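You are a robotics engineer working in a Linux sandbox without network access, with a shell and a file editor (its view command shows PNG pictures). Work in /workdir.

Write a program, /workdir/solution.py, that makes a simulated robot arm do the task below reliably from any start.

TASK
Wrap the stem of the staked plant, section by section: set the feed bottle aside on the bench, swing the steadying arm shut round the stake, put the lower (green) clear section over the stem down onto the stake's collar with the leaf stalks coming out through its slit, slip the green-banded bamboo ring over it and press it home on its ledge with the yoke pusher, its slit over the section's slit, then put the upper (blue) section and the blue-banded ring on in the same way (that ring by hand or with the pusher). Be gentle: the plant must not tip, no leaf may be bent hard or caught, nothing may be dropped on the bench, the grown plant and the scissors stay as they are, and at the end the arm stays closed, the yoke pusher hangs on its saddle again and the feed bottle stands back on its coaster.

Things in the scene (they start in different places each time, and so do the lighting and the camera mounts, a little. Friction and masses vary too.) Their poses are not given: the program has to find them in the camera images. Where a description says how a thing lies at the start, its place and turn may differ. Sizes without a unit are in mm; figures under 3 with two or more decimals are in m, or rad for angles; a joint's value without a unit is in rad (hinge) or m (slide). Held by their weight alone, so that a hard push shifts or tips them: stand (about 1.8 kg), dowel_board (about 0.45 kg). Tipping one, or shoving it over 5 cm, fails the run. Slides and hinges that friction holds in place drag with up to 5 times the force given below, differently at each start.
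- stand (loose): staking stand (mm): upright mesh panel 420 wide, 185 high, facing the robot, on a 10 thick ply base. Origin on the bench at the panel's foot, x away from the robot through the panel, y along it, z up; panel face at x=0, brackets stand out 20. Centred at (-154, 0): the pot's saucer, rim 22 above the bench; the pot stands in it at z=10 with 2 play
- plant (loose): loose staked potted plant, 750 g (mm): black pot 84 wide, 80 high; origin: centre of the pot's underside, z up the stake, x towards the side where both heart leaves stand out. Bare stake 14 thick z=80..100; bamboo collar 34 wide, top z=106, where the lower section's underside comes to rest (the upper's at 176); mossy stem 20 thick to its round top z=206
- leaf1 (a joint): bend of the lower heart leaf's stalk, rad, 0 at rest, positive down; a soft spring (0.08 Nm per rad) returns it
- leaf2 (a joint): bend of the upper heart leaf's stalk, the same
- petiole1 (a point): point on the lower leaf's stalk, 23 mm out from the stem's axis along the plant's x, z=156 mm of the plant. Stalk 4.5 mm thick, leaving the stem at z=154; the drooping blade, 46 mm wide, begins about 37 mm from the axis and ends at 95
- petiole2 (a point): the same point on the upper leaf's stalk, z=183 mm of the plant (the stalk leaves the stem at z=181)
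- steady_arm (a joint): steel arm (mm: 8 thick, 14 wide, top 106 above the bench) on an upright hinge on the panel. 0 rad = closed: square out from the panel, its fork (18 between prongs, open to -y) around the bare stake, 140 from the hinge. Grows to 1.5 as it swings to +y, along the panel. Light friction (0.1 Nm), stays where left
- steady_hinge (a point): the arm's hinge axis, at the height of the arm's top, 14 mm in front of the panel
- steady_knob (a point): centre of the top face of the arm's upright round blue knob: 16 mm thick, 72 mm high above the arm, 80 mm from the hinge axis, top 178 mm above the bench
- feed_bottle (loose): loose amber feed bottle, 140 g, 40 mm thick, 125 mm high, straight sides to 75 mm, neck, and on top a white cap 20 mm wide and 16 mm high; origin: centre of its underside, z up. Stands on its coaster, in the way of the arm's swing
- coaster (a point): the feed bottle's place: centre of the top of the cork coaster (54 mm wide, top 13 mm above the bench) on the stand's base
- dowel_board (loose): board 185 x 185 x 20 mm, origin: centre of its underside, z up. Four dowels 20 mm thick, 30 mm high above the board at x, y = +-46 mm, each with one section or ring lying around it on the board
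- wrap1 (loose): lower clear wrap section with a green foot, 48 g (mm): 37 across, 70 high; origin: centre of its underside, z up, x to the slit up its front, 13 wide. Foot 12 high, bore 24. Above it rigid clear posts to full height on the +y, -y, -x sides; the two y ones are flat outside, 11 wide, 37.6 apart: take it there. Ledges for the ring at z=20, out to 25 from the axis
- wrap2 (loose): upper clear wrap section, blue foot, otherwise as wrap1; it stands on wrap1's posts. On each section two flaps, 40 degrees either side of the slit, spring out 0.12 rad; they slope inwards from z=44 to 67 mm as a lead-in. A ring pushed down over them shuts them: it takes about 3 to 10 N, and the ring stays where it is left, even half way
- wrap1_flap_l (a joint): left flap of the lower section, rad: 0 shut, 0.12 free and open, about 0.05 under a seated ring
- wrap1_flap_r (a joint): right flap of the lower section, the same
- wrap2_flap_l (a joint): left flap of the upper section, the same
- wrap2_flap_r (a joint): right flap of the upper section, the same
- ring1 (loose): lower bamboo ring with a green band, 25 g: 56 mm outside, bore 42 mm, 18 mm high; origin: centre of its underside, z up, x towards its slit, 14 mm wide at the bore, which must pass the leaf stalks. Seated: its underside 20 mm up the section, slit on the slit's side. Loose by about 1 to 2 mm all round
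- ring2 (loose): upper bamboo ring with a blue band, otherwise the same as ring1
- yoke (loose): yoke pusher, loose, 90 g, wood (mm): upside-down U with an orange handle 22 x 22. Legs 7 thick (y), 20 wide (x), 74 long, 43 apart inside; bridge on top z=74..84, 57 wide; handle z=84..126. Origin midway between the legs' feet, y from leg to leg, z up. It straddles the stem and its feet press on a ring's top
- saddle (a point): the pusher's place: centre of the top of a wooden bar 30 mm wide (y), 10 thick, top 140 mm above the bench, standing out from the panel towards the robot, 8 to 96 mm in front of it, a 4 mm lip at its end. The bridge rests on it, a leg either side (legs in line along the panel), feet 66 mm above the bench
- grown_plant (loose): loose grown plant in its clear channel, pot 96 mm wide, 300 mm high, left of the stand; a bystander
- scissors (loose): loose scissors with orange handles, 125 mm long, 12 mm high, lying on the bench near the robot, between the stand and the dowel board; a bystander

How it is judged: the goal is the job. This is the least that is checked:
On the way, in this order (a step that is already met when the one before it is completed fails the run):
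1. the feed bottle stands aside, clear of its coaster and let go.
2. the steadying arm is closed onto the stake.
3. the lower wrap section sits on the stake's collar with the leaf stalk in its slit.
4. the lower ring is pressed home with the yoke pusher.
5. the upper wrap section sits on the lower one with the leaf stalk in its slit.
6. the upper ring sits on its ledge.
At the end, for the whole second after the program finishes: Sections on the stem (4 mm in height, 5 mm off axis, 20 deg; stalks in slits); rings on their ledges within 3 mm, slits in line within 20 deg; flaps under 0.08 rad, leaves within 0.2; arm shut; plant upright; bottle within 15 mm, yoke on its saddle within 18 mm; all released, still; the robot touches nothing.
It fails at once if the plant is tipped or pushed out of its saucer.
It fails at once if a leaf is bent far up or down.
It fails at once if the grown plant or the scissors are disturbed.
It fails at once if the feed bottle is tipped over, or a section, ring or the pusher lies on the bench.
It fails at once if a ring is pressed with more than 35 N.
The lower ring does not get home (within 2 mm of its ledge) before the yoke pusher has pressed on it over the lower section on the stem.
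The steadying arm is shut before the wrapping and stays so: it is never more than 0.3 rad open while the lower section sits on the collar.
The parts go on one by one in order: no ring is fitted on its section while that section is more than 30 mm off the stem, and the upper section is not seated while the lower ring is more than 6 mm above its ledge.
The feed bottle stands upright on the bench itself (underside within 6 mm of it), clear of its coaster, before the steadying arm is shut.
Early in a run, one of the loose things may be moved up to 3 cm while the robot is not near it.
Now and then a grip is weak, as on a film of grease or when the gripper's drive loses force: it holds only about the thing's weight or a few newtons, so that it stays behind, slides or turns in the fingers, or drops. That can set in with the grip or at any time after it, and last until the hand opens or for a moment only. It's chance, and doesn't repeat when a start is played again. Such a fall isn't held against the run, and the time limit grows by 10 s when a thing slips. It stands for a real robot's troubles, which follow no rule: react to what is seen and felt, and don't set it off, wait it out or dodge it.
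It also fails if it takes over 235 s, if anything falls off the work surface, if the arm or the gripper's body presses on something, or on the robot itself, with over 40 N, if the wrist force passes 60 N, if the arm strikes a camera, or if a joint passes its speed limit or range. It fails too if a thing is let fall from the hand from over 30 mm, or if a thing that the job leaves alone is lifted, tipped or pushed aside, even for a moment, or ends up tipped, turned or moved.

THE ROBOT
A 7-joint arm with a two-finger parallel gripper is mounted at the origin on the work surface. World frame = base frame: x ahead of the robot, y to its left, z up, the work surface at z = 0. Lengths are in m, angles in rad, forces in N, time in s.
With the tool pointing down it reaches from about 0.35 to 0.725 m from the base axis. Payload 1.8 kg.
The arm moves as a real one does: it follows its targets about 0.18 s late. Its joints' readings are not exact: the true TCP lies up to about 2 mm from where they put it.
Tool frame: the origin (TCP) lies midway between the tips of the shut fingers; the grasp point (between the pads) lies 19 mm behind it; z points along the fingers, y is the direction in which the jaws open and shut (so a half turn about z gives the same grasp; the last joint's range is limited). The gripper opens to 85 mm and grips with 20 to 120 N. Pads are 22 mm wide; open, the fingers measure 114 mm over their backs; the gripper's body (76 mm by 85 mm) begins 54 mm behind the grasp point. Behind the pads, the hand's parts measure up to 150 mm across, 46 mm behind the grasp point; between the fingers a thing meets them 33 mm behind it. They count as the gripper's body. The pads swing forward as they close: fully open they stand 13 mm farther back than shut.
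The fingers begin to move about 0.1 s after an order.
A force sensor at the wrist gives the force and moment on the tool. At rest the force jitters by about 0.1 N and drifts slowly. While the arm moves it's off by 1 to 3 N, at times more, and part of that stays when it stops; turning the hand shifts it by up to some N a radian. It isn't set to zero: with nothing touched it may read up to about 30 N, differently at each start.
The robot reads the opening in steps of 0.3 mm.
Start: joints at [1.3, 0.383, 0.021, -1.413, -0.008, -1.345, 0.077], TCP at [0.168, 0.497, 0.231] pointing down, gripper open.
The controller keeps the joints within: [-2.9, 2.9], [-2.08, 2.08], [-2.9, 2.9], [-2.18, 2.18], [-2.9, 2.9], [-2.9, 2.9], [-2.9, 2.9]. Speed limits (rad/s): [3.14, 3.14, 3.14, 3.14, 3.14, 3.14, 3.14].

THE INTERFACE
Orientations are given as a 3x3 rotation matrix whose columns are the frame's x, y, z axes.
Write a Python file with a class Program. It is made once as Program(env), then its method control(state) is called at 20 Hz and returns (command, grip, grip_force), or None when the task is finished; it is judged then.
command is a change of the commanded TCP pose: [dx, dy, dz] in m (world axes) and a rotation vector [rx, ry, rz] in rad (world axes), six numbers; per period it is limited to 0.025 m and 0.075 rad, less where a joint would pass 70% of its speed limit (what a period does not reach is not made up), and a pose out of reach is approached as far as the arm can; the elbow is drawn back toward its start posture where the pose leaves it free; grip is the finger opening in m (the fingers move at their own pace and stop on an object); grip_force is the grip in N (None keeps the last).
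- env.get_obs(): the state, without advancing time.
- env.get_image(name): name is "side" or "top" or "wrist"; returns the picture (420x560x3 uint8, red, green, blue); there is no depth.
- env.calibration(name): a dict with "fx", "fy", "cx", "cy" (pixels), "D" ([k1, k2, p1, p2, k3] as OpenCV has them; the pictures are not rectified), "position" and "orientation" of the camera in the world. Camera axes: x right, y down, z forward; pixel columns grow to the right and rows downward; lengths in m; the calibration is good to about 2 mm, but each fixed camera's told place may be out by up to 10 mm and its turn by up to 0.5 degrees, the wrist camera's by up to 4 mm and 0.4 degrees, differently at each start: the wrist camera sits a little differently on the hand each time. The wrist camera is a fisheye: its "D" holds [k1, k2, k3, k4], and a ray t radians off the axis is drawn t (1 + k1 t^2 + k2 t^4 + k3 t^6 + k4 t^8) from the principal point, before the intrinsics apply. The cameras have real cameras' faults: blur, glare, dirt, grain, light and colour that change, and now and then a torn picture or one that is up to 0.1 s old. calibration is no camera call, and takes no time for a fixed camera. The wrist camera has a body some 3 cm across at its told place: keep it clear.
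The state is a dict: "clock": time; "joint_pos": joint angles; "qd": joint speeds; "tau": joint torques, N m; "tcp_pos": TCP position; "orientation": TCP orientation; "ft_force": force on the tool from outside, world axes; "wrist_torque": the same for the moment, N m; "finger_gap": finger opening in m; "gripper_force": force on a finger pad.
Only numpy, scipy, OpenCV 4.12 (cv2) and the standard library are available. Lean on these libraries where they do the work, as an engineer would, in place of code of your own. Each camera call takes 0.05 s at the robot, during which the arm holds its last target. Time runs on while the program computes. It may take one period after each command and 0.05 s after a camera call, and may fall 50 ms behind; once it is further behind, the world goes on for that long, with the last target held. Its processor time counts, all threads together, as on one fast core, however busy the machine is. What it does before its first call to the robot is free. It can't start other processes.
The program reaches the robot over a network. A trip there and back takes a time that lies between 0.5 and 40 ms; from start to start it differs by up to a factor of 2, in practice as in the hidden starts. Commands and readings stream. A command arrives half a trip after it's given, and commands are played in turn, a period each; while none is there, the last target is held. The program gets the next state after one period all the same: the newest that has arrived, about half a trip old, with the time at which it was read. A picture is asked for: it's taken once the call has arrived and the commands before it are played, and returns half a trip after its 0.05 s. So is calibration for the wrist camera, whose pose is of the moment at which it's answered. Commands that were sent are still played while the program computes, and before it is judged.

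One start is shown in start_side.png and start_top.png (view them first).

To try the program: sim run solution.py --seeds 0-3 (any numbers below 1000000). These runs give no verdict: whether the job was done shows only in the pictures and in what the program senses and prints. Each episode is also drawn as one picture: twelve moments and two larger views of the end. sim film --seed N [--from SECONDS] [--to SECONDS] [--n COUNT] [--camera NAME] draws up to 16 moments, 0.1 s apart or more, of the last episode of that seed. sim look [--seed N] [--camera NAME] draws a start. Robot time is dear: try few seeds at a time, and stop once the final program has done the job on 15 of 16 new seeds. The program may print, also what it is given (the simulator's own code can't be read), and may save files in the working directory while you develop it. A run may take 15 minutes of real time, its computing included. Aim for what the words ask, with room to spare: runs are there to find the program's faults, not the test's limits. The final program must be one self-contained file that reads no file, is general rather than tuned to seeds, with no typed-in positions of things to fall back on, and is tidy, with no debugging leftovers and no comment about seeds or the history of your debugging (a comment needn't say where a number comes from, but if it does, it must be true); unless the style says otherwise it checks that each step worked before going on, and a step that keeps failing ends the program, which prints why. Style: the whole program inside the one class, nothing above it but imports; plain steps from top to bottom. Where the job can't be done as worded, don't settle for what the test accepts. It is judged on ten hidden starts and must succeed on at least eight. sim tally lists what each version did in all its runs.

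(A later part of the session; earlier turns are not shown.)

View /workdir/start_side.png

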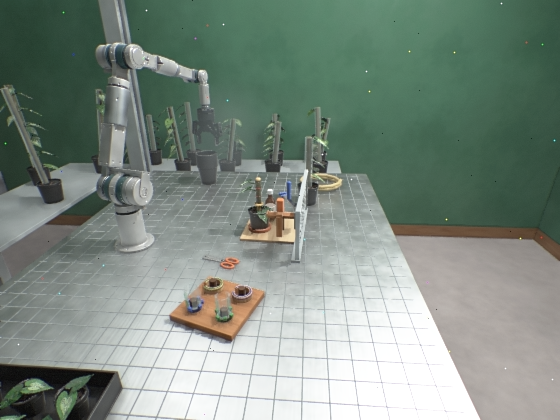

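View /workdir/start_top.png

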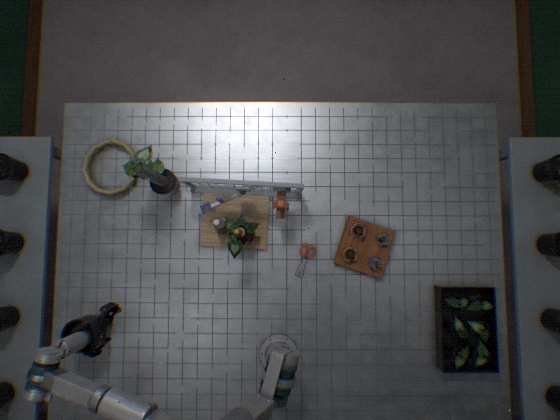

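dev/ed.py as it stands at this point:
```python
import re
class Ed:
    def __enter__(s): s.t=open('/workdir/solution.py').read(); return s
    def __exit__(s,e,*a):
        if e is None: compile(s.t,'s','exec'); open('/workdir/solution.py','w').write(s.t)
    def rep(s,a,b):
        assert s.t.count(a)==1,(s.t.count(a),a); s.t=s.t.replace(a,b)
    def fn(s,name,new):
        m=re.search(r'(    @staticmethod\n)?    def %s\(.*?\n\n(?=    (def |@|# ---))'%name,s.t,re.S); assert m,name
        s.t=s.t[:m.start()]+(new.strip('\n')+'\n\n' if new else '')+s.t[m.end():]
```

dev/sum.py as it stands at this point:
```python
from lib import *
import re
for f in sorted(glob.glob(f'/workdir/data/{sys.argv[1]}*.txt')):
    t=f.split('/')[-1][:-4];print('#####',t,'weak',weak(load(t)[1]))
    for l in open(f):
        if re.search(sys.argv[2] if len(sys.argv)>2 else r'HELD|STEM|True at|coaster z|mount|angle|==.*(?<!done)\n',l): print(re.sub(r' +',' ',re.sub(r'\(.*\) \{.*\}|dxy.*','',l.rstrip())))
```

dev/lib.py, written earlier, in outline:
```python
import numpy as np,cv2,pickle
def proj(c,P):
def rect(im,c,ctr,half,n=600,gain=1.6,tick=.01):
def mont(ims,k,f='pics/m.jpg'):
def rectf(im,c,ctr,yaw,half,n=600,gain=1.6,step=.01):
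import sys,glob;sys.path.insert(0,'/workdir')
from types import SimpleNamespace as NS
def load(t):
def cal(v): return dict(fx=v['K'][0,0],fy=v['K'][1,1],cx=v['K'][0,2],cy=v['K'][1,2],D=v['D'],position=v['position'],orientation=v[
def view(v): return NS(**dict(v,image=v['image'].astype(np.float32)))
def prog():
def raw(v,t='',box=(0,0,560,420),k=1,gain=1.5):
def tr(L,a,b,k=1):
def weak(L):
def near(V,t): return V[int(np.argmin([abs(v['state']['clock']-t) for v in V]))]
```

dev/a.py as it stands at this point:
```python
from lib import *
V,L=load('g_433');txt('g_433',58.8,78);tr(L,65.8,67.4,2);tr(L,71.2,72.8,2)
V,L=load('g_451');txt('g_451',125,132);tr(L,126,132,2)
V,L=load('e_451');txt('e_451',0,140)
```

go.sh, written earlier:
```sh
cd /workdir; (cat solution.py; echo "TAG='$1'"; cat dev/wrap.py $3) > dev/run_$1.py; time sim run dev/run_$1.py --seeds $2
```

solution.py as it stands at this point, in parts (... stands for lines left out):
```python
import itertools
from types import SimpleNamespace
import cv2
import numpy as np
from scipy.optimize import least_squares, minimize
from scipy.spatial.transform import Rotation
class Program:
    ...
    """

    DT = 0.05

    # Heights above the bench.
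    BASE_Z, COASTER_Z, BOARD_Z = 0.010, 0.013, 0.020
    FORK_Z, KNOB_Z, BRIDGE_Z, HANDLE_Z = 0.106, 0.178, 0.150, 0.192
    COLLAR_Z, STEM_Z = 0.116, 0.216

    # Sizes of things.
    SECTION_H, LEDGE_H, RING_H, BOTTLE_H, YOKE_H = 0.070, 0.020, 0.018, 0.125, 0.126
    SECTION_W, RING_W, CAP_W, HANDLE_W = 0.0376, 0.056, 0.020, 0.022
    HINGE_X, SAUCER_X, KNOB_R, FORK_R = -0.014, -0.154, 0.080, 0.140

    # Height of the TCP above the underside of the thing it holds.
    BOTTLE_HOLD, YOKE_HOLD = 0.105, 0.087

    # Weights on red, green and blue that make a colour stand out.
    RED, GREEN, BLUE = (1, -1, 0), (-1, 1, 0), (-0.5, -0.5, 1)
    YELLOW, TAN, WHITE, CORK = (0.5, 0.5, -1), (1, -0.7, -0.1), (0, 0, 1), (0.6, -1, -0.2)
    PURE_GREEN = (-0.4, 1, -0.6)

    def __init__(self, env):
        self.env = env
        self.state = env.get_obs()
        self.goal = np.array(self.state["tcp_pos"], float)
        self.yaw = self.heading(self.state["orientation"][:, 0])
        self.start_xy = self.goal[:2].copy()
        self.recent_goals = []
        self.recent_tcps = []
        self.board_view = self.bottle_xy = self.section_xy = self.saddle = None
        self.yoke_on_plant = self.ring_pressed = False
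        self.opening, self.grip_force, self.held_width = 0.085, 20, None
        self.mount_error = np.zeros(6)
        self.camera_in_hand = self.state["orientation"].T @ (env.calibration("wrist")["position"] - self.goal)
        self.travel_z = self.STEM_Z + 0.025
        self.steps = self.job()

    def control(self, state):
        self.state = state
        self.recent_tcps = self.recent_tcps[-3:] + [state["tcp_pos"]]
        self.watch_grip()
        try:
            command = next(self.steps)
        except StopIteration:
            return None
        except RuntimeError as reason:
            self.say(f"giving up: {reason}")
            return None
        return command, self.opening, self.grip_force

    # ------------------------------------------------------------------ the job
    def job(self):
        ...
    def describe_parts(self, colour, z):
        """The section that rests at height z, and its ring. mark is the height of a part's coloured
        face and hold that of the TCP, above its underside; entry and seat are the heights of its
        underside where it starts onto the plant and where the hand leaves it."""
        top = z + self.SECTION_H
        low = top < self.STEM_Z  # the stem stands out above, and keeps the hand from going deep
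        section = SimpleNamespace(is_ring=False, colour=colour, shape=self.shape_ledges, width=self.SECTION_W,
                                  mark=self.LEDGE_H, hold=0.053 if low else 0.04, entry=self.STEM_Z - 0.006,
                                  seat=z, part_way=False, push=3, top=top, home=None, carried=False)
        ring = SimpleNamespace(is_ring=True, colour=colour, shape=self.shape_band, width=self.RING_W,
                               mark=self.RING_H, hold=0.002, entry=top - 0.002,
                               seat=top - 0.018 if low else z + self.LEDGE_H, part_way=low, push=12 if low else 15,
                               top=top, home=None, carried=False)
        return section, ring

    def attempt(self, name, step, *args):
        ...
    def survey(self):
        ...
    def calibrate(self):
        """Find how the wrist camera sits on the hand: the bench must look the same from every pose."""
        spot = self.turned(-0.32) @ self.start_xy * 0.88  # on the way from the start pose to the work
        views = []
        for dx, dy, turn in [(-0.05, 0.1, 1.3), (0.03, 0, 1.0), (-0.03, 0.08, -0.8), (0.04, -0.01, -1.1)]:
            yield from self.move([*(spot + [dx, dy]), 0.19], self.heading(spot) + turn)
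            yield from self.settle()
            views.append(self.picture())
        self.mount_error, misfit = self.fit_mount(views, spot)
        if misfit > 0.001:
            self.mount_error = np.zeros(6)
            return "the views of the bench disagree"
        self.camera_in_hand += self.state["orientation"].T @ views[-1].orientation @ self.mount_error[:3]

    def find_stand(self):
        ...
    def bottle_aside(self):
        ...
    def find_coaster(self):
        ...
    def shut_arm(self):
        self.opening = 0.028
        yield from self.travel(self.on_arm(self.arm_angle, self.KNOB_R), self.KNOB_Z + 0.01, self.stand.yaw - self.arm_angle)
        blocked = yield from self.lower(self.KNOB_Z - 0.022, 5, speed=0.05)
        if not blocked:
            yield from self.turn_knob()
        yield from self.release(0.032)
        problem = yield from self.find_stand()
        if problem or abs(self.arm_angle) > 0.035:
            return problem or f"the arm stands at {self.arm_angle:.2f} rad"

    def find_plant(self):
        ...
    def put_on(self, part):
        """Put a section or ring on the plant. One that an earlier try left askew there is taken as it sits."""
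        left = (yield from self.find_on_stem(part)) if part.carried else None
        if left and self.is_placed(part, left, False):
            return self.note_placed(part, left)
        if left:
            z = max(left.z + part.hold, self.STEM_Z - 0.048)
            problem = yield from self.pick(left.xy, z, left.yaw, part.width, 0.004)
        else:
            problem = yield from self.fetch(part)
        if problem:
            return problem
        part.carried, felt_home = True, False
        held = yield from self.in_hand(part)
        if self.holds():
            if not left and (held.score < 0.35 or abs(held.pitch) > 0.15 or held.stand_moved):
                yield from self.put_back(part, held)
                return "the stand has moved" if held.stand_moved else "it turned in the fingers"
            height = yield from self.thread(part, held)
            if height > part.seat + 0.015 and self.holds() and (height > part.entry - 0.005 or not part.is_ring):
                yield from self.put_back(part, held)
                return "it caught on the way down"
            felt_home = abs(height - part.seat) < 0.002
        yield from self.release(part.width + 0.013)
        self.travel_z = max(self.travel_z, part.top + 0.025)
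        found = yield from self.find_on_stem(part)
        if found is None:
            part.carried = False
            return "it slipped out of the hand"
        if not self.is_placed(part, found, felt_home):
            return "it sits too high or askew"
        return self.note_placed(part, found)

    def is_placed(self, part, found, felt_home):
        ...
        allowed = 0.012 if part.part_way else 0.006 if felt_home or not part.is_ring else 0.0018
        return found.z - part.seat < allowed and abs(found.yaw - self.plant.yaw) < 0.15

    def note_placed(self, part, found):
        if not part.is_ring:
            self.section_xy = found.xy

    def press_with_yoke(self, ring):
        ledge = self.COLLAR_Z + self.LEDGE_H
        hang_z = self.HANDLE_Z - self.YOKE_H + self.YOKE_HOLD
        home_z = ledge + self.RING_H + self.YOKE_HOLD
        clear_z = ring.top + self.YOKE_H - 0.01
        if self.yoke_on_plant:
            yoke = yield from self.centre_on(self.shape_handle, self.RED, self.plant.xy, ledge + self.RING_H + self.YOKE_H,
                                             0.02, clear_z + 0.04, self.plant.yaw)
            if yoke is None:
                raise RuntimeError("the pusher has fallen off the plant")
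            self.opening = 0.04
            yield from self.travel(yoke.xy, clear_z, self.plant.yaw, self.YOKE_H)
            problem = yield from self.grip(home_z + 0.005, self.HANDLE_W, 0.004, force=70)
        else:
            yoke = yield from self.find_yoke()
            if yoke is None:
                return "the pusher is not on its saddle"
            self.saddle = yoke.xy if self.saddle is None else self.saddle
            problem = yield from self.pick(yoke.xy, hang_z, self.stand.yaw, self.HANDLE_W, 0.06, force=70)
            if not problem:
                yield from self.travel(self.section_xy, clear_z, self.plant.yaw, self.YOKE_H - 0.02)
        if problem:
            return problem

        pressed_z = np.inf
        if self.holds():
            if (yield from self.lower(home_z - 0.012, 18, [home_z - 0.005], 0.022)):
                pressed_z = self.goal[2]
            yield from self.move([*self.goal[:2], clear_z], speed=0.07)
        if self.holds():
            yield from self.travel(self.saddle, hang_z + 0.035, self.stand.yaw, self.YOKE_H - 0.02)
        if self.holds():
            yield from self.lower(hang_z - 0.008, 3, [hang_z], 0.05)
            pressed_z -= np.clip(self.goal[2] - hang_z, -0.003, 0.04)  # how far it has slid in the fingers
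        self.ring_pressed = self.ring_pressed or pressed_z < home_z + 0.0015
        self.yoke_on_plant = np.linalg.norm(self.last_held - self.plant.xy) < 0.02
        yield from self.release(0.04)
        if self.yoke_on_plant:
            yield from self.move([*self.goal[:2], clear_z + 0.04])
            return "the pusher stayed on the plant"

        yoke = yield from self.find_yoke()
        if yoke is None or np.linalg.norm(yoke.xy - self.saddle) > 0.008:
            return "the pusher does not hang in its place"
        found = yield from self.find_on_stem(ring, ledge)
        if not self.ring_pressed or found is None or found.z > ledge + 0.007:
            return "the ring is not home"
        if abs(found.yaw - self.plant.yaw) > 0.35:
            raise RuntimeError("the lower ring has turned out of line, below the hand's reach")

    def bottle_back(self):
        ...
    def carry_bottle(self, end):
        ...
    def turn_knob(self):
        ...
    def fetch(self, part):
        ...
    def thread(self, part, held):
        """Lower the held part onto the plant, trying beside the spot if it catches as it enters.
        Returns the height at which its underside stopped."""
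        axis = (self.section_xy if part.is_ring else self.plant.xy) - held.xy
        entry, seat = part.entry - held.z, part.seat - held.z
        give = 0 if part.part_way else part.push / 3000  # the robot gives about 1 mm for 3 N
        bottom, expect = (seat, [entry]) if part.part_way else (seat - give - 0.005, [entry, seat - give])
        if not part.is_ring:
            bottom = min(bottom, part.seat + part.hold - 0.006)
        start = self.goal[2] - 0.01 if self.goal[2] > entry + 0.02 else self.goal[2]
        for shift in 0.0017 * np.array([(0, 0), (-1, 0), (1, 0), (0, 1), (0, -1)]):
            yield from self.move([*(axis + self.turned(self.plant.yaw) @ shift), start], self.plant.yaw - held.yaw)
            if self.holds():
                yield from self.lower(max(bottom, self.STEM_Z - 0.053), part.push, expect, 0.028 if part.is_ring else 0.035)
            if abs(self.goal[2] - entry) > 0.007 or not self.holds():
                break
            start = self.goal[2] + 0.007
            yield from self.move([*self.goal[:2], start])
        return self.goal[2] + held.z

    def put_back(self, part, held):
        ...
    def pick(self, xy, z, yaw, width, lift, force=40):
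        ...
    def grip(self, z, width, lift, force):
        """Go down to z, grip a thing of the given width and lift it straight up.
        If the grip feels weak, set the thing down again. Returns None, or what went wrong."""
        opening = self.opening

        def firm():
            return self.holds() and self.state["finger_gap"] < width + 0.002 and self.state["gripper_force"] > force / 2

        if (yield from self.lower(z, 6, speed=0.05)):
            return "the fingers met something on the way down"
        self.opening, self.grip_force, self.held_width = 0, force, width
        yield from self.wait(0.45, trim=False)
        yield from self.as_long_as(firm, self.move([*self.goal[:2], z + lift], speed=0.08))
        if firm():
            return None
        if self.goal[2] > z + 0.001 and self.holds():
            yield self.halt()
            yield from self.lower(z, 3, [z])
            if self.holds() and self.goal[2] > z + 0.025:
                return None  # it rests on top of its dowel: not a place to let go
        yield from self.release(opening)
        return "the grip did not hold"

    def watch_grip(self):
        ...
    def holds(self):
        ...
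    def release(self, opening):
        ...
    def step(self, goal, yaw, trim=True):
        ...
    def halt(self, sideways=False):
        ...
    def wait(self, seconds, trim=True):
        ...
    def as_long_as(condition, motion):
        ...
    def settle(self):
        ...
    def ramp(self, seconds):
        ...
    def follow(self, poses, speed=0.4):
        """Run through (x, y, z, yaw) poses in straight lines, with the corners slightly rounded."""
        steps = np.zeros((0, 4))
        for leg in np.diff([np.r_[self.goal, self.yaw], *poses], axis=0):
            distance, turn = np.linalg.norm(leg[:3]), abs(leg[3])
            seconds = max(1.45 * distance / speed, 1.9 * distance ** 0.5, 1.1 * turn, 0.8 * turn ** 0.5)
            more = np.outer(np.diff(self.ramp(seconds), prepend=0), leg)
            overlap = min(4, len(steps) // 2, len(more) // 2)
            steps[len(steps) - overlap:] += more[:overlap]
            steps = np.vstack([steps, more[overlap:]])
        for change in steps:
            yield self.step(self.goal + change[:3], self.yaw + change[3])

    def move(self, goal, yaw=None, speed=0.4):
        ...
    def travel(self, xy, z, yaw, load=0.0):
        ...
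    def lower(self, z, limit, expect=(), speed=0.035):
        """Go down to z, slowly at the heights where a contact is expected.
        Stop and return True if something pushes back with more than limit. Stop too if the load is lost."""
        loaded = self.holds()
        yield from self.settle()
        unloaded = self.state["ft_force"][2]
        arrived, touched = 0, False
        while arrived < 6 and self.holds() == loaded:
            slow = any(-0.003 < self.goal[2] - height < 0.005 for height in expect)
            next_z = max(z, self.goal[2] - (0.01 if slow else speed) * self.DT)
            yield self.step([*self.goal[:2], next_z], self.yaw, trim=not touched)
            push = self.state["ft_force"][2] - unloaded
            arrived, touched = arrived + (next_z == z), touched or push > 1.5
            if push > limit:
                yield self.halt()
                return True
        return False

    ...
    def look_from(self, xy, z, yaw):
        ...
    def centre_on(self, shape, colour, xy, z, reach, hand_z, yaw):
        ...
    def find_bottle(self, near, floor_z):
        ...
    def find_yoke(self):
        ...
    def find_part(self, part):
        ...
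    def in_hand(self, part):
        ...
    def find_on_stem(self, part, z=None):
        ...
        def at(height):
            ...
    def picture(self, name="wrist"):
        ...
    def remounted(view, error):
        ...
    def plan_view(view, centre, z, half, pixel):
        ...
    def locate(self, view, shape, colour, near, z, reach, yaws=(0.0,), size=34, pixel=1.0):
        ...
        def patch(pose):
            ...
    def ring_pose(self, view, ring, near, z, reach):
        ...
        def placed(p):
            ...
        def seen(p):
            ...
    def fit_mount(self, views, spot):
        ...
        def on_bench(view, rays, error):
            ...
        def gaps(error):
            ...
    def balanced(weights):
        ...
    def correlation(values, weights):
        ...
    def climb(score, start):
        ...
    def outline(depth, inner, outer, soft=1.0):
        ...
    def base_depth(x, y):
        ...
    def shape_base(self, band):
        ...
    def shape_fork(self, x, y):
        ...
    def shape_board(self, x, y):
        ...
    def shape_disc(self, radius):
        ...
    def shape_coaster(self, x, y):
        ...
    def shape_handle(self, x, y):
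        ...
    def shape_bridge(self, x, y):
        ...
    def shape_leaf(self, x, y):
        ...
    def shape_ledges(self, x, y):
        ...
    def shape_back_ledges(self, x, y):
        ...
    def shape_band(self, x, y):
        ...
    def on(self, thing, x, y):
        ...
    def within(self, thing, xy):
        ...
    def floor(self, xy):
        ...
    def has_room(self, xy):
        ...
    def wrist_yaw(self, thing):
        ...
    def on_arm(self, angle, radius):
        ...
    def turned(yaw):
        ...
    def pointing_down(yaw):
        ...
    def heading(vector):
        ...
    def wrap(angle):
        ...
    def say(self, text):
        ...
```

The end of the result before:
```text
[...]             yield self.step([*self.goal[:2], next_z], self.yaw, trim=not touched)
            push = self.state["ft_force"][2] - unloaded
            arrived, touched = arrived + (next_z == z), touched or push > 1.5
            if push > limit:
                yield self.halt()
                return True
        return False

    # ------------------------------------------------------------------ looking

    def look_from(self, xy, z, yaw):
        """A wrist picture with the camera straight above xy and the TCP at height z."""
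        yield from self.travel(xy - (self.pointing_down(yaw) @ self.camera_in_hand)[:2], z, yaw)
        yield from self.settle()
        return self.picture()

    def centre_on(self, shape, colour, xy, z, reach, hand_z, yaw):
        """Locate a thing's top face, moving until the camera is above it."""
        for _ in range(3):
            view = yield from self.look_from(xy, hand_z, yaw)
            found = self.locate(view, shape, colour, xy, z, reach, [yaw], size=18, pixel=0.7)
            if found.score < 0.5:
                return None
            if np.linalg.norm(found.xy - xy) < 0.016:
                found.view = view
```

```bash
cd /workdir; cat > dev/p.py <<'E'
from ed import Ed
with Ed() as e:
    e.fn('__init__','''
    def __init__(self, env):
        self.env = env
        self.state = env.get_obs()

        # The arm and the hand.
        self.goal = np.array(self.state["tcp_pos"], float)
        self.yaw = self.heading(self.state["orientation"][:, 0])
        self.start_xy = self.goal[:2].copy()
        self.recent_goals, self.recent_tcps = [], []
        self.travel_z = self.STEM_Z + 0.025
        self.opening, self.grip_force = 0.085, 20
        self.held_width = self.last_held = None

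        # The wrist camera.
        self.mount_error = np.zeros(6)
        self.camera_in_hand = self.state["orientation"].T @ (env.calibration("wrist")["position"] - self.goal)

        # What the steps find out about the scene.
        self.stand = self.stand_view = self.arm_angle = self.knob_xy = self.coaster = self.saddle = None
        self.board = self.board_view = self.plant = self.section_xy = self.bottle_xy = None
        self.bottle_seen = self.yoke_on_plant = self.ring_pressed = False

        self.steps = self.job()
''')
    e.rep('''if part.carried else None
''','''if part.carried else None
        part.carried = left is not None
''')
    e.rep('''            part.carried = False
            return "it slipped''','''            return "it slipped''')
    e.rep("    COLLAR_Z, STEM_Z = 0.116, 0.216\n","    COLLAR_Z, STEM_Z = 0.116, 0.216\n    DEEPEST_Z = STEM_Z - 0.052  # of the TCP round the stem, whose tip then meets the hand\n")
    e.rep("self.STEM_Z - 0.048","self.DEEPEST_Z + 0.004");e.rep("self.STEM_Z - 0.053","self.DEEPEST_Z")
    e.rep('''    def press_with_yoke(self, ring):
''','''    def press_with_yoke(self, ring):
        """Take the pusher, press until the ring stops, hang the pusher up, and check both."""
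''')
    e.rep('''where the hand leaves it."""''','''where the hand leaves it; push is the force (N)
        at which the hand stops."""''')
E
python3 dev/p.py; bash dev/go.sh h 100-102; python3 dev/sum.py h_ 'STEM|==.*(?<!done)\n'
```

```text
seed 100: ran (132.83 s, 0.65 s of it while the program computed)
  peaks (forces smoothed over 0.04 s; joint_speed as a share of its limit): {'wrist_N': 20.25, 'joint_speed': 0.44}
  printed:
    id h_443559
     131.4 s  put the bottle back: done
    real 1043 pics 31 64
seed 101: stopped at 132.82 s: the program took too long in real time, or broke the connection (132.82 s, 0.59 s of it while the program computed)
  peaks (forces smoothed over 0.04 s; joint_speed as a share of its limit): {'wrist_N': 20.35, 'joint_speed': 0.44}
  printed:
    id h_446553
seed 102: stopped at 130.62 s: the program took too long in real time, or broke the connection (130.62 s, 0.61 s of it while the program computed)
  peaks (forces smoothed over 0.04 s; joint_speed as a share of its limit): {'wrist_N': 18.29, 'joint_speed': 0.54}
  printed:
    id h_459658
     130.5 s  put the bottle back: done
    real 1075 pics 31 72
seed 100 drawn, picture: /workdir/pics/film_26_100.png
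seed 101 drawn, picture: /workdir/pics/film_26_101.png
seed 102 drawn, picture: /workdir/pics/film_26_102.png
3 run
##### h_443559 weak []
 53.0 STEM [ 0.44 -0.58] z 116.0 yaw 0.008 score 0.76
 68.1 STEM [ 0.14 -0.93] z 165.9 yaw 0.000 score 0.98
 88.9 STEM [ 1.55 -0.24] z 133.6 yaw -0.035 score 0.92
 104.5 STEM [-0.03 0.19] z 186.0 yaw -0.012 score 0.89
 120.6 STEM [1.92 0.43] z 206.0 yaw 0.000 score 0.96
##### h_446553 weak []
 53.9 STEM [ 0.92 -0.76] z 116.0 yaw 0.008 score 0.81
 69.6 STEM [-0.23 -0.61] z 164.7 yaw -0.000 score 0.96
 89.5 STEM [ 1.2 -1.15] z 133.5 yaw -0.000 score 0.92
 105.5 STEM [ 0.36 -0.5 ] z 186.0 yaw 0.002 score 0.88
 121.6 STEM [ 1.17 -0.86] z 205.3 yaw 0.000 score 0.97
##### h_459658 weak []
 52.8 STEM [0.24 0.35] z 116.0 yaw -0.002 score 0.87
 68.3 STEM [ 0.53 -0.27] z 164.5 yaw 0.000 score 0.96
 89.1 STEM [ 2.26 -0.3 ] z 132.6 yaw -0.000 score 0.90
 104.7 STEM [ 1.23 -0.3 ] z 186.0 yaw 0.002 score 0.88
 119.9 STEM [ 1.44 -0.2 ] z 205.6 yaw 0.035 score 0.96

real	18m20.932s
user	0m0.118s
sys	0m0.028s
```

```bash
cd /workdir; cat > dev/a.py <<'E'
from lib import *
V,L=load('h_443');d=np.diff(L[:,4:8],axis=0)*[1,1,1,.2];dt=np.diff(L[:,0]);n=np.linalg.norm(d,axis=1)
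idle=n<1e-7;const=~idle&(np.abs(np.r_[1,np.diff(d[:,2])])<1e-9)&(abs(d[:,2])>1e-5)
print('idle',dt[idle].sum(),'lower',dt[const].sum(),'travel',dt[~idle&~const].sum(),'pic',(dt-.05).sum())
e=np.flatnonzero(np.diff(np.r_[0,idle,0]));print([(round(float(L[a,0])),int(b-a)) for a,b in zip(e[::2],e[1::2])])
np.set_printoptions(precision=1)
for a,b in list(zip(e[::2],e[1::2]))[5:40:3]: print(np.linalg.norm(L[a:b+1,1:4]-L[a:b+1,4:7],axis=1)*1e3)
E
python3 dev/a.py
```

```text
idle 43.499999999999986 lower 24.8 travel 63.133400000000016 pic 3.0333999999999905
[(0, 1), (1, 24), (3, 15), (6, 24), (8, 11), (10, 13), (12, 14), (13, 15), (15, 14), (17, 7), (19, 9), (20, 16), (22, 14), (24, 14), (26, 12), (30, 9), (31, 14), (32, 11), (34, 15), (35, 12), (37, 19), (39, 20), (41, 11), (42, 14), (45, 11), (46, 9), (51, 9), (52, 17), (55, 23), (57, 15), (58, 14), (62, 13), (63, 10), (66, 5), (66, 9), (67, 13), (69, 13), (70, 16), (72, 14), (75, 20), (83, 24), (85, 9), (87, 13), (88, 13), (91, 21), (93, 10), (94, 14), (98, 25), (99, 12), (102, 9), (104, 18), (107, 17), (109, 10), (110, 14), (114, 19), (115, 9), (119, 9), (120, 12), (122, 14), (123, 15), (125, 14), (128, 9), (129, 9), (131, 12)]
[39.5 27.5 16.   8.3  4.4  2.7  1.9  1.3  0.9  0.6  0.3  0.2  0.4  0.7]
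[11.3  8.8  6.3  3.9  2.1  1.   0.3  0.1  0.3  0.4  0.5  0.5  0.5  0.5  0.5]
[34.7 25.1 17.9 12.   7.9  5.4  3.7  2.5  1.7  1.2  0.9  0.6  0.5  0.4  0.4  0.5  0.5]
[15.1 12.8  9.9  7.2  5.1  3.7  2.8  2.2  1.8  1.6  1.3  1.7  1.6]
[29.7 21.8 13.8  8.5  5.1  2.8  1.5  0.8  0.3  0.2  0.3  0.3]
[35.9 27.1 19.4 13.3  8.9  5.9  4.   3.   2.2  1.6  0.9  0.3  0.3  0.8  1.2  1.6  1.9  2.2  2.3  1.9]
[12.3  9.8  7.3  4.8  2.9  1.8  1.2  0.8  0.6  0.5  0.3  0.2  0.5  0.5  0.4]
[0.  0.1 0.1 0.  0.  0.  0.  0.7 1.8 1.6]
[29.1 23.  17.4 11.8  7.8  5.3  3.8  2.9  2.3  1.9  1.6  1.3  1.   0.8  0.6  0.5]
[9.  8.5 7.4 5.4 3.5 2.2 1.3 0.7 0.3 0.1 0.2]
[34.8 25.9 17.8 12.   7.8  5.   3.1  2.   1.5  1.2  1.1  1.2  1.3  1.2]
[12.   9.5  6.9  4.5  2.6  1.5  0.8  0.5  0.3  0.2  0.   0.1  0.1  0.1  0.1]
```

```bash
cd /workdir; cp solution.py dev/v_h.py; cat > dev/p.py <<'E'
from ed import Ed
with Ed() as e:
    e.fn('settle','''
    def settle(self, near=0.002, creep=0.001):
        """Wait until the hand is near its goal and has moved less than creep in the last three periods."""
        yield from self.wait(0.2)
        for _ in range(20):
            if np.linalg.norm(self.goal - self.state["tcp_pos"]) < near and np.ptp(self.recent_tcps, axis=0).max() < creep:
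                break
            yield from self.wait(self.DT)
''')
    e.rep('''        loaded = self.holds()
        yield from self.settle()
''','''        loaded = self.holds()
        yield from self.settle() if loaded else self.settle(near=0.004, creep=0.01)
''')
    e.rep('''z, yaw)
        yield from self.settle()
        return self.picture()''','''z, yaw)
        yield from self.settle(near=0.006)
        return self.picture()''')
    e.rep('''turn)
            yield from self.settle()''','''turn)
            yield from self.settle(near=0.006, creep=0.0006)''')
    e.rep("1.9 * distance ** 0.5","(1.9 if self.holds() else 1.65) * distance ** 0.5")
    e.rep("            seconds = max(1.45 * distance / speed, (1.9 if self.holds() else 1.65) * distance ** 0.5, ","            seconds = max(1.45 * distance / speed, (1.9 if self.holds() else 1.65) * distance ** 0.5,\n                          ")
    e.rep("clear_z], speed=0.07)","clear_z], speed=0.1)")
    e.rep("self.lower(z, 6, speed=0.05)","self.lower(z, 7, speed=0.05)")
    e.rep("0.022, 5, speed=0.05)","0.022, 7, speed=0.04)")
E
python3 dev/p.py; python3 /tmp/b.py; bash dev/go.sh i 200-202; python3 dev/sum.py i_ 'HELD|STEM|==.*(?<!done)\n'
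```

```text
7.18
seed 200: ran (127.78 s, 0.53 s of it while the program computed)
  peaks (forces smoothed over 0.04 s; joint_speed as a share of its limit): {'wrist_N': 20.8, 'joint_speed': 0.5}
  printed:
    id i_417083
     126.4 s  put the bottle back: done
    real 949 pics 31 68
seed 201: stopped at 138.04 s: the program took too long in real time, or broke the connection (138.04 s, 0.63 s of it while the program computed)
  peaks (forces smoothed over 0.04 s; joint_speed as a share of its limit): {'wrist_N': 20.43, 'joint_speed': 0.44}
  printed:
    id i_445075
      82.7 s  press the lower ring home: the pusher does not hang in its place
     137.9 s  put the bottle back: done
    real 1058 pics 36 70
seed 202: ran (125.22 s, 0.66 s of it while the program computed)
  peaks (forces smoothed over 0.04 s; joint_speed as a share of its limit): {'wrist_N': 18.64, 'joint_speed': 0.47}
  printed:
    id i_434568
      54.2 s  slip on the lower ring: the grip did not hold
     123.8 s  put the bottle back: done
    real 928 pics 32 66
seed 200 drawn, picture: /workdir/pics/film_30_200.png
seed 201 drawn, picture: /workdir/pics/film_30_201.png
seed 202 drawn, picture: /workdir/pics/film_30_202.png
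3 run
##### i_417083 weak []
 44.0 HELD [0. 0.] z -53.0 yaw -0.010 pitch 0.000 score 0.84
 50.3 STEM [ 0.69 -0.84] z 116.0 yaw 0.002 score 0.85
 60.0 HELD [-0.96 0.03] z -2.0 yaw 0.000 pitch 0.013 score 0.93
 65.3 STEM [-0.09 -1.08] z 165.4 yaw -0.035 score 0.95
 84.0 STEM [ 0.78 -2.34] z 134.0 yaw -0.035 score 0.89
 94.4 HELD [0. 0.] z -40.0 yaw 0.005 pitch 0.000 score 0.82
 99.3 STEM [ 0.66 -1.11] z 186.0 yaw -0.009 score 0.87
 108.5 HELD [-1.42 -0.14] z -2.0 yaw 0.000 pitch 0.012 score 0.87
 116.6 STEM [-0.22 -0.67] z 206.5 yaw 0.000 score 0.96
##### i_434568 weak [(53.7, 53.9)]
 41.9 HELD [0. 0.] z -53.0 yaw -0.004 pitch 0.000 score 0.82
 48.6 STEM [-0.31 -0.95] z 116.0 yaw 0.007 score 0.76
 54.2 == slip on the lower ring: the grip did not hold
 61.4 HELD [-0.52 0.05] z -2.0 yaw 0.000 pitch 0.010 score 0.92
 67.2 STEM [-0.05 -1.35] z 165.7 yaw 0.000 score 0.97
 85.3 STEM [ 0.28 -0.55] z 134.4 yaw -0.070 score 0.92
 94.1 HELD [0. 0.] z -40.0 yaw 0.015 pitch 0.000 score 0.80
 99.9 STEM [-0.15 -0.22] z 186.0 yaw -0.017 score 0.87
 107.9 HELD [-0.61 0. ] z -2.0 yaw 0.000 pitch -0.002 score 0.94
 113.9 STEM [ 0.2 -0.08] z 206.3 yaw 0.000 score 0.97
##### i_445075 weak [(134.2, 134.2)]
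 42.8 HELD [0. 0.] z -53.0 yaw -0.001 pitch 0.000 score 0.85
 49.7 STEM [ 0.25 -0.46] z 116.0 yaw 0.002 score 0.78
 57.9 HELD [0.09 0.07] z -2.0 yaw 0.000 pitch 0.008 score 0.91
 63.2 STEM [ 0.55 -1.08] z 167.3 yaw 0.035 score 0.97
 82.7 == press the lower ring home: the pusher does not hang in its place
 100.0 STEM [ 2.08 -0.68] z 135.6 yaw -0.035 score 0.91
 109.6 HELD [0. 0.] z -40.0 yaw 0.008 pitch 0.000 score 0.85
 114.9 STEM [-0.99 0.09] z 186.0 yaw -0.008 score 0.85
 123.0 HELD [-0.16 -0.05] z -2.0 yaw 0.000 pitch 0.004 score 0.91
 128.6 STEM [ 0.28 -0.26] z 206.5 yaw -0.000 score 0.95

real	18m3.377s
user	0m0.148s
sys	0m0.035s
```

```bash
cd /workdir; cat > dev/a.py <<'E'
from lib import *
V,L=load('i_445');txt('i_445',63.3,100);tr(L,70,74.5,5);tr(L,78,81,4)
B=(180,70,380,270);ims=[raw(near(V,t),t,B,2,1.2) for t in (64.5,82.7,98.5,128.6)]
V,L=load('i_417');txt('i_417',108,117);tr(L,109.5,115,4)
mont(ims,4)
E
python3 dev/a.py
```

View /workdir/pics/m.jpg

```text
64.6 locate shape_handle z 0.192 [ 613.43 -153.53] d [26.32 -4.12] yaw 0.024 score 0.74
65.4 locate shape_handle z 0.192 [ 574.38 -157.09] d [-39.04 -3.56] yaw -0.136 score 0.74
66.4 locate shape_handle z 0.192 [ 575.9 -157.3] d [ 1.52 -0.21] yaw 0.031 score 0.82
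66.4 locate shape_bridge z 0.150 [ 575.63 -158.1 ] d [-0.27 -0.8 ] yaw -0.017 score 0.83
68.6 lower to 153.0 (7,) {'speed': 0.05} False at [ 576.23 -154.62 153.96] dxy [0. 0.]
75.5 lower to 229.0 (18, [0.236], 0.022) {} True at [485.12 -22.69 241.07] dxy [0. 0.]
80.0 lower to 145.0 (3, [0.153], 0.05) {} True at [ 575.84 -157.55 153.35] dxy [0. 0.]
81.8 locate shape_handle z 0.192 [ 613.24 -153.31] d [26.13 -3.91] yaw 0.018 score 0.74
82.7 locate shape_handle z 0.192 [ 619.35 -154.36] d [ 6.11 -1.04] yaw 0.017 score 0.71
82.7 locate shape_bridge z 0.150 [ 619.84 -168.11] d [ 0.49 -13.75] yaw -0.171 score 0.49
82.7 == press the lower ring home: the pusher does not hang in its place
83.5 locate shape_handle z 0.192 [ 575.74 -157.31] d [-11.37 -7.91] yaw -0.102 score 0.76
83.5 locate shape_bridge z 0.150 [ 575.37 -157.9 ] d [-0.37 -0.58] yaw 0.005 score 0.93
85.6 lower to 153.0 (7,) {'speed': 0.05} False at [ 575.69 -155.88 153.9 ] dxy [0. 0.]
92.6 lower to 229.0 (18, [0.236], 0.022) {} True at [485.63 -22.72 240.98] dxy [0. 0.]
96.9 lower to 145.0 (3, [0.153], 0.05) {} True at [ 575.85 -157.1 153.25] dxy [0. 0.]
98.7 locate shape_handle z 0.192 [ 575.61 -157.92] d [-11.49 -8.51] yaw -0.029 score 0.74
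98.7 locate shape_bridge z 0.150 [ 575.18 -158.01] d [-0.43 -0.09] yaw 0.035 score 0.94
100.0 STEM [ 2.08 -0.68] z 135.6 yaw -0.035 score 0.91
100.0 == press the lower ring home: done
100.0 locate shape_ledges z 0.040 [ 474.88 -415.84] d [ 31.78 -56.49] yaw -1.204 score 0.80

70.03 p 576.2 -157.7 201.2 ez 11.0 F 0.0 0.0 0.0 T 0.000 0.000 0.000 gap 21.3 gf 69
70.28 p 576.0 -157.5 212.5 ez 29.8 F -0.2 -0.3 -0.2 T 0.002 0.008 0.004 gap 21.3 gf 69
70.53 p 576.3 -157.5 247.2 ez 58.6 F -0.7 -0.4 0.3 T -0.000 0.002 0.002 gap 21.3 gf 69
70.78 p 576.8 -157.7 306.9 ez 40.1 F 0.3 -0.7 0.1 T -0.031 -0.123 -0.001 gap 21.3 gf 69
71.03 p 558.5 -134.8 345.6 ez 1.4 F 0.3 -1.7 1.9 T -0.097 -0.082 -0.001 gap 21.3 gf 69
71.28 p 524.1 -75.8 350.7 ez -10.8 F -0.8 -1.1 0.6 T 0.001 0.016 -0.009 gap 21.3 gf 70
71.53 p 493.5 -30.6 341.1 ez -32.1 F -0.9 0.3 1.3 T 0.053 0.055 -0.010 gap 21.3 gf 70
71.78 p 486.6 -21.7 313.7 ez -11.7 F -0.5 -0.5 0.3 T 0.032 -0.000 -0.010 gap 21.3 gf 70
72.03 p 485.2 -23.0 304.8 ez -2.8 F 0.0 -0.2 -0.1 T 0.014 0.018 -0.010 gap 21.3 gf 70
72.28 p 484.8 -23.0 303.1 ez -3.3 F -0.4 -0.3 1.0 T 0.002 0.006 -0.015 gap 21.3 gf 70
72.53 p 485.0 -22.7 298.6 ez -4.3 F -0.1 0.1 0.2 T -0.003 0.006 -0.001 gap 21.3 gf 69
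72.78 p 485.1 -22.6 293.0 ez -4.2 F -1.1 -0.3 0.5 T 0.014 -0.006 0.002 gap 21.3 gf 69
73.03 p 485.1 -22.5 287.5 ez -4.2 F -0.1 -0.4 0.7 T 0.011 0.005 0.000 gap 21.3 gf 69
73.28 p 485.1 -22.6 282.0 ez -4.2 F -0.2 -0.4 0.6 T 0.007 -0.005 -0.011 gap 21.3 gf 69
73.53 p 485.0 -22.6 276.5 ez -4.2 F -0.4 -0.6 1.0 T 0.027 0.006 -0.014 gap 21.3 gf 69
73.78 p 485.1 -22.6 271.3 ez -4.5 F -0.6 0.3 2.0 T 0.029 0.038 -0.006 gap 21.3 gf 69
74.03 p 485.6 -22.6 266.0 ez -4.7 F -0.3 -0.2 3.7 T 0.060 -0.017 -0.021 gap 21.3 gf 70
74.28 p 485.8 -22.7 259.7 ez -3.9 F -0.4 0.4 2.8 T 0.063 -0.035 -0.021 gap 21.3 gf 70

78.03 p 578.4 -158.8 231.2 ez -43.2 F 0.0 0.0 0.0 T 0.000 0.000 0.000 gap 21.3 gf 69
78.22 p 577.8 -158.7 198.8 ez -10.8 F -0.4 1.3 0.1 T 0.007 -0.023 -0.004 gap 21.3 gf 69
78.42 p 576.6 -158.2 189.9 ez -1.9 F -0.2 1.1 1.0 T -0.008 0.003 -0.000 gap 21.3 gf 69
78.62 p 575.5 -157.5 187.7 ez 0.3 F -0.0 1.2 1.1 T 0.019 0.002 -0.004 gap 21.3 gf 69
78.83 p 575.2 -157.3 186.7 ez -6.2 F 0.1 1.0 1.2 T 0.021 0.003 0.005 gap 21.3 gf 69
79.03 p 575.7 -156.0 180.6 ez -10.1 F -0.2 1.2 1.2 T 0.002 -0.019 0.004 gap 21.3 gf 69
79.22 p 576.0 -155.6 171.0 ez -10.5 F -0.6 0.8 1.2 T 0.021 -0.011 0.009 gap 21.3 gf 69
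79.42 p 575.9 -156.1 161.1 ez -4.6 F -0.4 1.6 0.6 T -0.000 -0.028 -0.004 gap 21.3 gf 69
79.62 p 575.8 -157.1 156.0 ez -1.5 F -0.2 1.2 1.0 T 0.005 -0.007 0.007 gap 21.3 gf 69
79.83 p 575.8 -157.5 153.6 ez -1.1 F -0.6 1.0 0.9 T 0.008 -0.016 0.006 gap 21.3 gf 69
80.03 p 575.9 -157.5 153.4 ez -0.0 F -0.6 1.2 6.2 T -0.003 -0.006 -0.004 gap 21.3 gf 70
80.22 p 575.9 -157.5 153.4 ez -0.0 F -1.3 1.6 8.1 T 0.057 0.130 0.005 gap 21.3 gf 70
80.42 p 575.4 -156.5 151.1 ez 2.2 F -0.7 0.8 1.8 T -0.022 -0.003 0.003 gap 38.9 gf 0
80.62 p 575.4 -156.9 151.0 ez 34.4 F -0.3 1.2 1.6 T 0.010 -0.032 0.012 gap 39.9 gf 0
80.83 p 574.4 -157.5 173.5 ez 55.9 F -1.2 0.8 1.7 T 0.008 -0.020 0.020 gap 39.9 gf 0

108.5 locate shape_band z 0.295 [506.62 114.7 ] d [-0.56 0.05] yaw -0.208 score 0.77
108.5 ring [505.76 114.79] z 274.9 yaw -0.195 pitch 0.012 score 0.87
108.5 locate <lambda> z 0.178 [566.43 110.31] d [ 0.37 -0.3 ] yaw 0.001 score 0.87
108.5 HELD [-1.42 -0.14] z -2.0 yaw 0.000 pitch 0.012 score 0.87
110.7 lower to 198.0 (15, [np.float64(0.256), np.float64(0.20299999999999999)], 0.028) {} True at [507.51 117.46 251.42] dxy [0. 0.]
114.8 lower to 198.0 (15, [np.float64(0.256), np.float64(0.20299999999999999)], 0.028) {} True at [508.53 114.29 207.91] dxy [0. 0.]
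116.6 STEM [-0.22 -0.67] z 206.5 yaw 0.000 score 0.96
116.6 == put on the upper ring: done

109.51 p 508.4 113.9 266.2 ez -5.6 F 0.0 0.0 0.0 T 0.000 0.000 0.000 gap 54.7 gf 42
109.71 p 508.1 114.0 261.2 ez -2.6 F -0.0 -0.0 -0.2 T -0.009 -0.012 0.015 gap 54.7 gf 42
109.91 p 508.3 114.0 258.4 ez -1.8 F -0.3 -0.1 -0.1 T -0.014 -0.008 -0.009 gap 54.7 gf 42
110.11 p 508.4 114.0 256.3 ez -1.7 F -0.2 0.3 0.1 T -0.016 -0.005 -0.004 gap 54.7 gf 42
110.31 p 507.2 114.0 254.6 ez -2.0 F -1.0 0.4 2.4 T 0.028 0.167 -0.006 gap 54.7 gf 42
110.51 p 508.1 114.5 253.7 ez -6.7 F -2.1 0.9 8.9 T 0.147 0.463 0.003 gap 54.7 gf 43
110.71 p 507.5 117.5 251.4 ez 2.1 F -4.0 1.5 17.7 T 0.528 1.012 0.059 gap 54.7 gf 44
110.91 p 505.7 116.8 250.9 ez 8.1 F -2.5 1.5 7.1 T 0.305 0.598 0.018 gap 54.7 gf 43
111.11 p 506.6 112.8 254.5 ez 4.6 F -0.2 0.6 0.1 T 0.029 0.001 -0.001 gap 54.7 gf 42
111.31 p 507.4 112.6 255.3 ez 3.8 F 0.3 0.6 -0.2 T 0.037 -0.019 -0.005 gap 54.7 gf 42
111.51 p 508.3 113.0 257.3 ez 1.8 F 0.0 0.4 -0.5 T 0.014 -0.018 -0.007 gap 54.7 gf 42
111.71 p 507.6 113.7 259.8 ez -0.7 F -0.2 0.4 0.5 T -0.025 -0.001 -0.001 gap 54.7 gf 42
111.91 p 506.9 114.6 260.4 ez -2.9 F -0.2 0.2 0.1 T -0.006 -0.006 -0.002 gap 54.7 gf 42
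112.11 p 506.7 114.6 260.4 ez -4.8 F -0.0 0.3 0.1 T -0.009 -0.009 0.004 gap 54.7 gf 42
112.31 p 507.6 114.9 260.5 ez -6.9 F -0.0 0.1 -0.2 T 0.008 0.008 0.007 gap 54.7 gf 42
112.51 p 507.0 114.7 256.9 ez -7.1 F 0.3 0.1 -0.1 T 0.004 -0.002 -0.005 gap 54.7 gf 42
112.71 p 506.5 114.3 252.2 ez -8.1 F 0.4 0.0 0.1 T -0.006 0.002 0.007 gap 54.7 gf 42
112.91 p 506.3 114.5 246.5 ez -8.0 F -0.0 -0.1 0.1 T -0.005 0.011 0.006 gap 54.7 gf 42
113.11 p 506.1 114.2 241.0 ez -8.1 F -0.0 0.6 0.9 T 0.031 0.022 0.004 gap 54.7 gf 42
113.31 p 506.7 114.2 235.8 ez -8.4 F -0.2 0.4 1.8 T 0.037 0.061 0.008 gap 54.7 gf 42
113.51 p 506.8 114.3 230.7 ez -9.0 F -2.2 0.1 7.4 T 0.047 0.415 -0.002 gap 54.7 gf 43
113.71 p 507.0 114.5 224.1 ez -7.9 F -0.0 0.8 2.8 T 0.062 0.020 -0.018 gap 54.7 gf 42
113.91 p 507.1 114.4 218.5 ez -8.0 F 0.2 0.9 2.6 T 0.069 0.001 0.012 gap 54.7 gf 42
114.11 p 507.3 114.4 212.9 ez -6.2 F -0.1 0.5 2.5 T 0.076 -0.007 -0.002 gap 54.7 gf 43
114.31 p 507.3 114.4 208.8 ez -4.0 F 0.0 0.4 2.7 T 0.083 -0.016 0.015 gap 54.7 gf 43
114.51 p 507.5 114.4 208.1 ez -5.3 F -1.0 0.8 8.8 T 0.169 0.173 0.006 gap 54.7 gf 43
114.71 p 508.2 114.3 207.9 ez -7.2 F -2.0 0.9 14.6 T 0.204 0.396 -0.004 gap 54.7 gf 44
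114.91 p 508.3 114.3 207.9 ez 0.0 F -2.1 1.1 16.6 T 0.259 0.390 0.023 gap 54.7 gf 44
```

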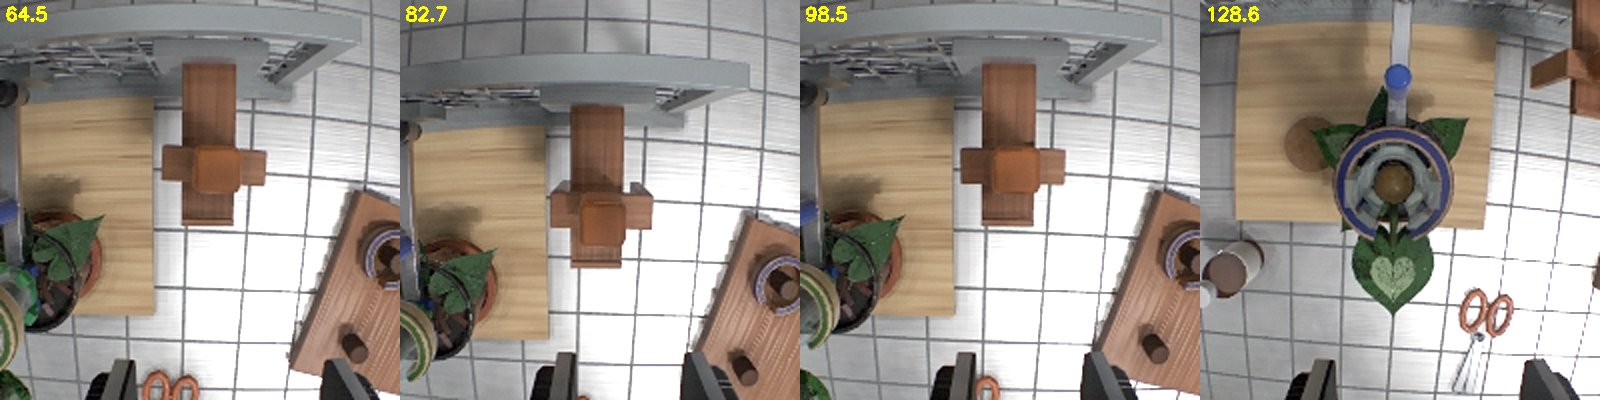

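Call bash:
```json
{"restart": true}
```

```bash
cd /workdir; timeout 30 python3 - <<'E'
import ast,re
t=open('solution.py').read();m=ast.parse(t)
print('same as last run:',open('dev/run_i.py').read().startswith(t),[type(n).__name__ for n in m.body],len(t.splitlines()))
print('unused:',[n.name for n in m.body[-1].body if isinstance(n,ast.FunctionDef) and len(re.findall(r'\b'+n.name+r'\b',t))<2])
E
grep -n -i "seed\|debug\|pickle\|open(\|print(" solution.py; timeout 30 sim tally
```

```text
same as last run: True ['Import', 'ImportFrom', 'Import', 'Import', 'ImportFrom', 'ImportFrom', 'ClassDef'] 893
unused: ['__init__', 'control']
893:        print(f"{self.state['clock']:6.1f} s  {text}")
version 1, dev/e0.py: 2 runs, on seeds 0-1; peak wrist force 0 N, highest fall 0 mm, largest shift of a thing to be left alone 0 mm
version 2, dev/e1.py: 1 runs, on seeds 1; peak wrist force 2 N, highest fall 0 mm, largest shift of a thing to be left alone 0 mm
version 3, dev/run_a.py: 1 runs, on seeds 1; peak wrist force 9 N, highest fall 0 mm, largest shift of a thing to be left alone 97 mm
version 4, dev/run_b.py: 1 runs, on seeds 1; peak wrist force 13 N, highest fall 0 mm, largest shift of a thing to be left alone 0 mm
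version 5, dev/run_c.py: 3 runs, on seeds 2-4; peak wrist force 22 N, highest fall 15 mm, largest shift of a thing to be left alone 3 mm
version 6, dev/run_d.py: 3 runs, on seeds 5-7; peak wrist force 21 N, highest fall 0 mm, largest shift of a thing to be left alone 2 mm
version 7, dev/run_e.py: 6 runs, on seeds 8-13; peak wrist force 21 N, highest fall 0 mm, largest shift of a thing to be left alone 3 mm
version 8, dev/run_f.py: 4 runs, on seeds 9-10,12-13; peak wrist force 22 N, highest fall 181 mm, largest shift of a thing to be left alone 4 mm
version 9, dev/run_g.py: 2 runs, on seeds 12-13; peak wrist force 21 N, highest fall 9 mm, largest shift of a thing to be left alone 2 mm
version 10, dev/run_h.py: 3 runs, on seeds 100-102; peak wrist force 20 N, highest fall 0 mm, largest shift of a thing to be left alone 1 mm
version 11, solution.py: 1 runs, on seeds 101; peak wrist force 20 N, highest fall 0 mm, largest shift of a thing to be left alone 0 mm
version 12, dev/run_i.py: 3 runs, on seeds 200-202; peak wrist force 21 N, highest fall 0 mm, largest shift of a thing to be left alone 2 mm
The program as it stands hasn't run.
```

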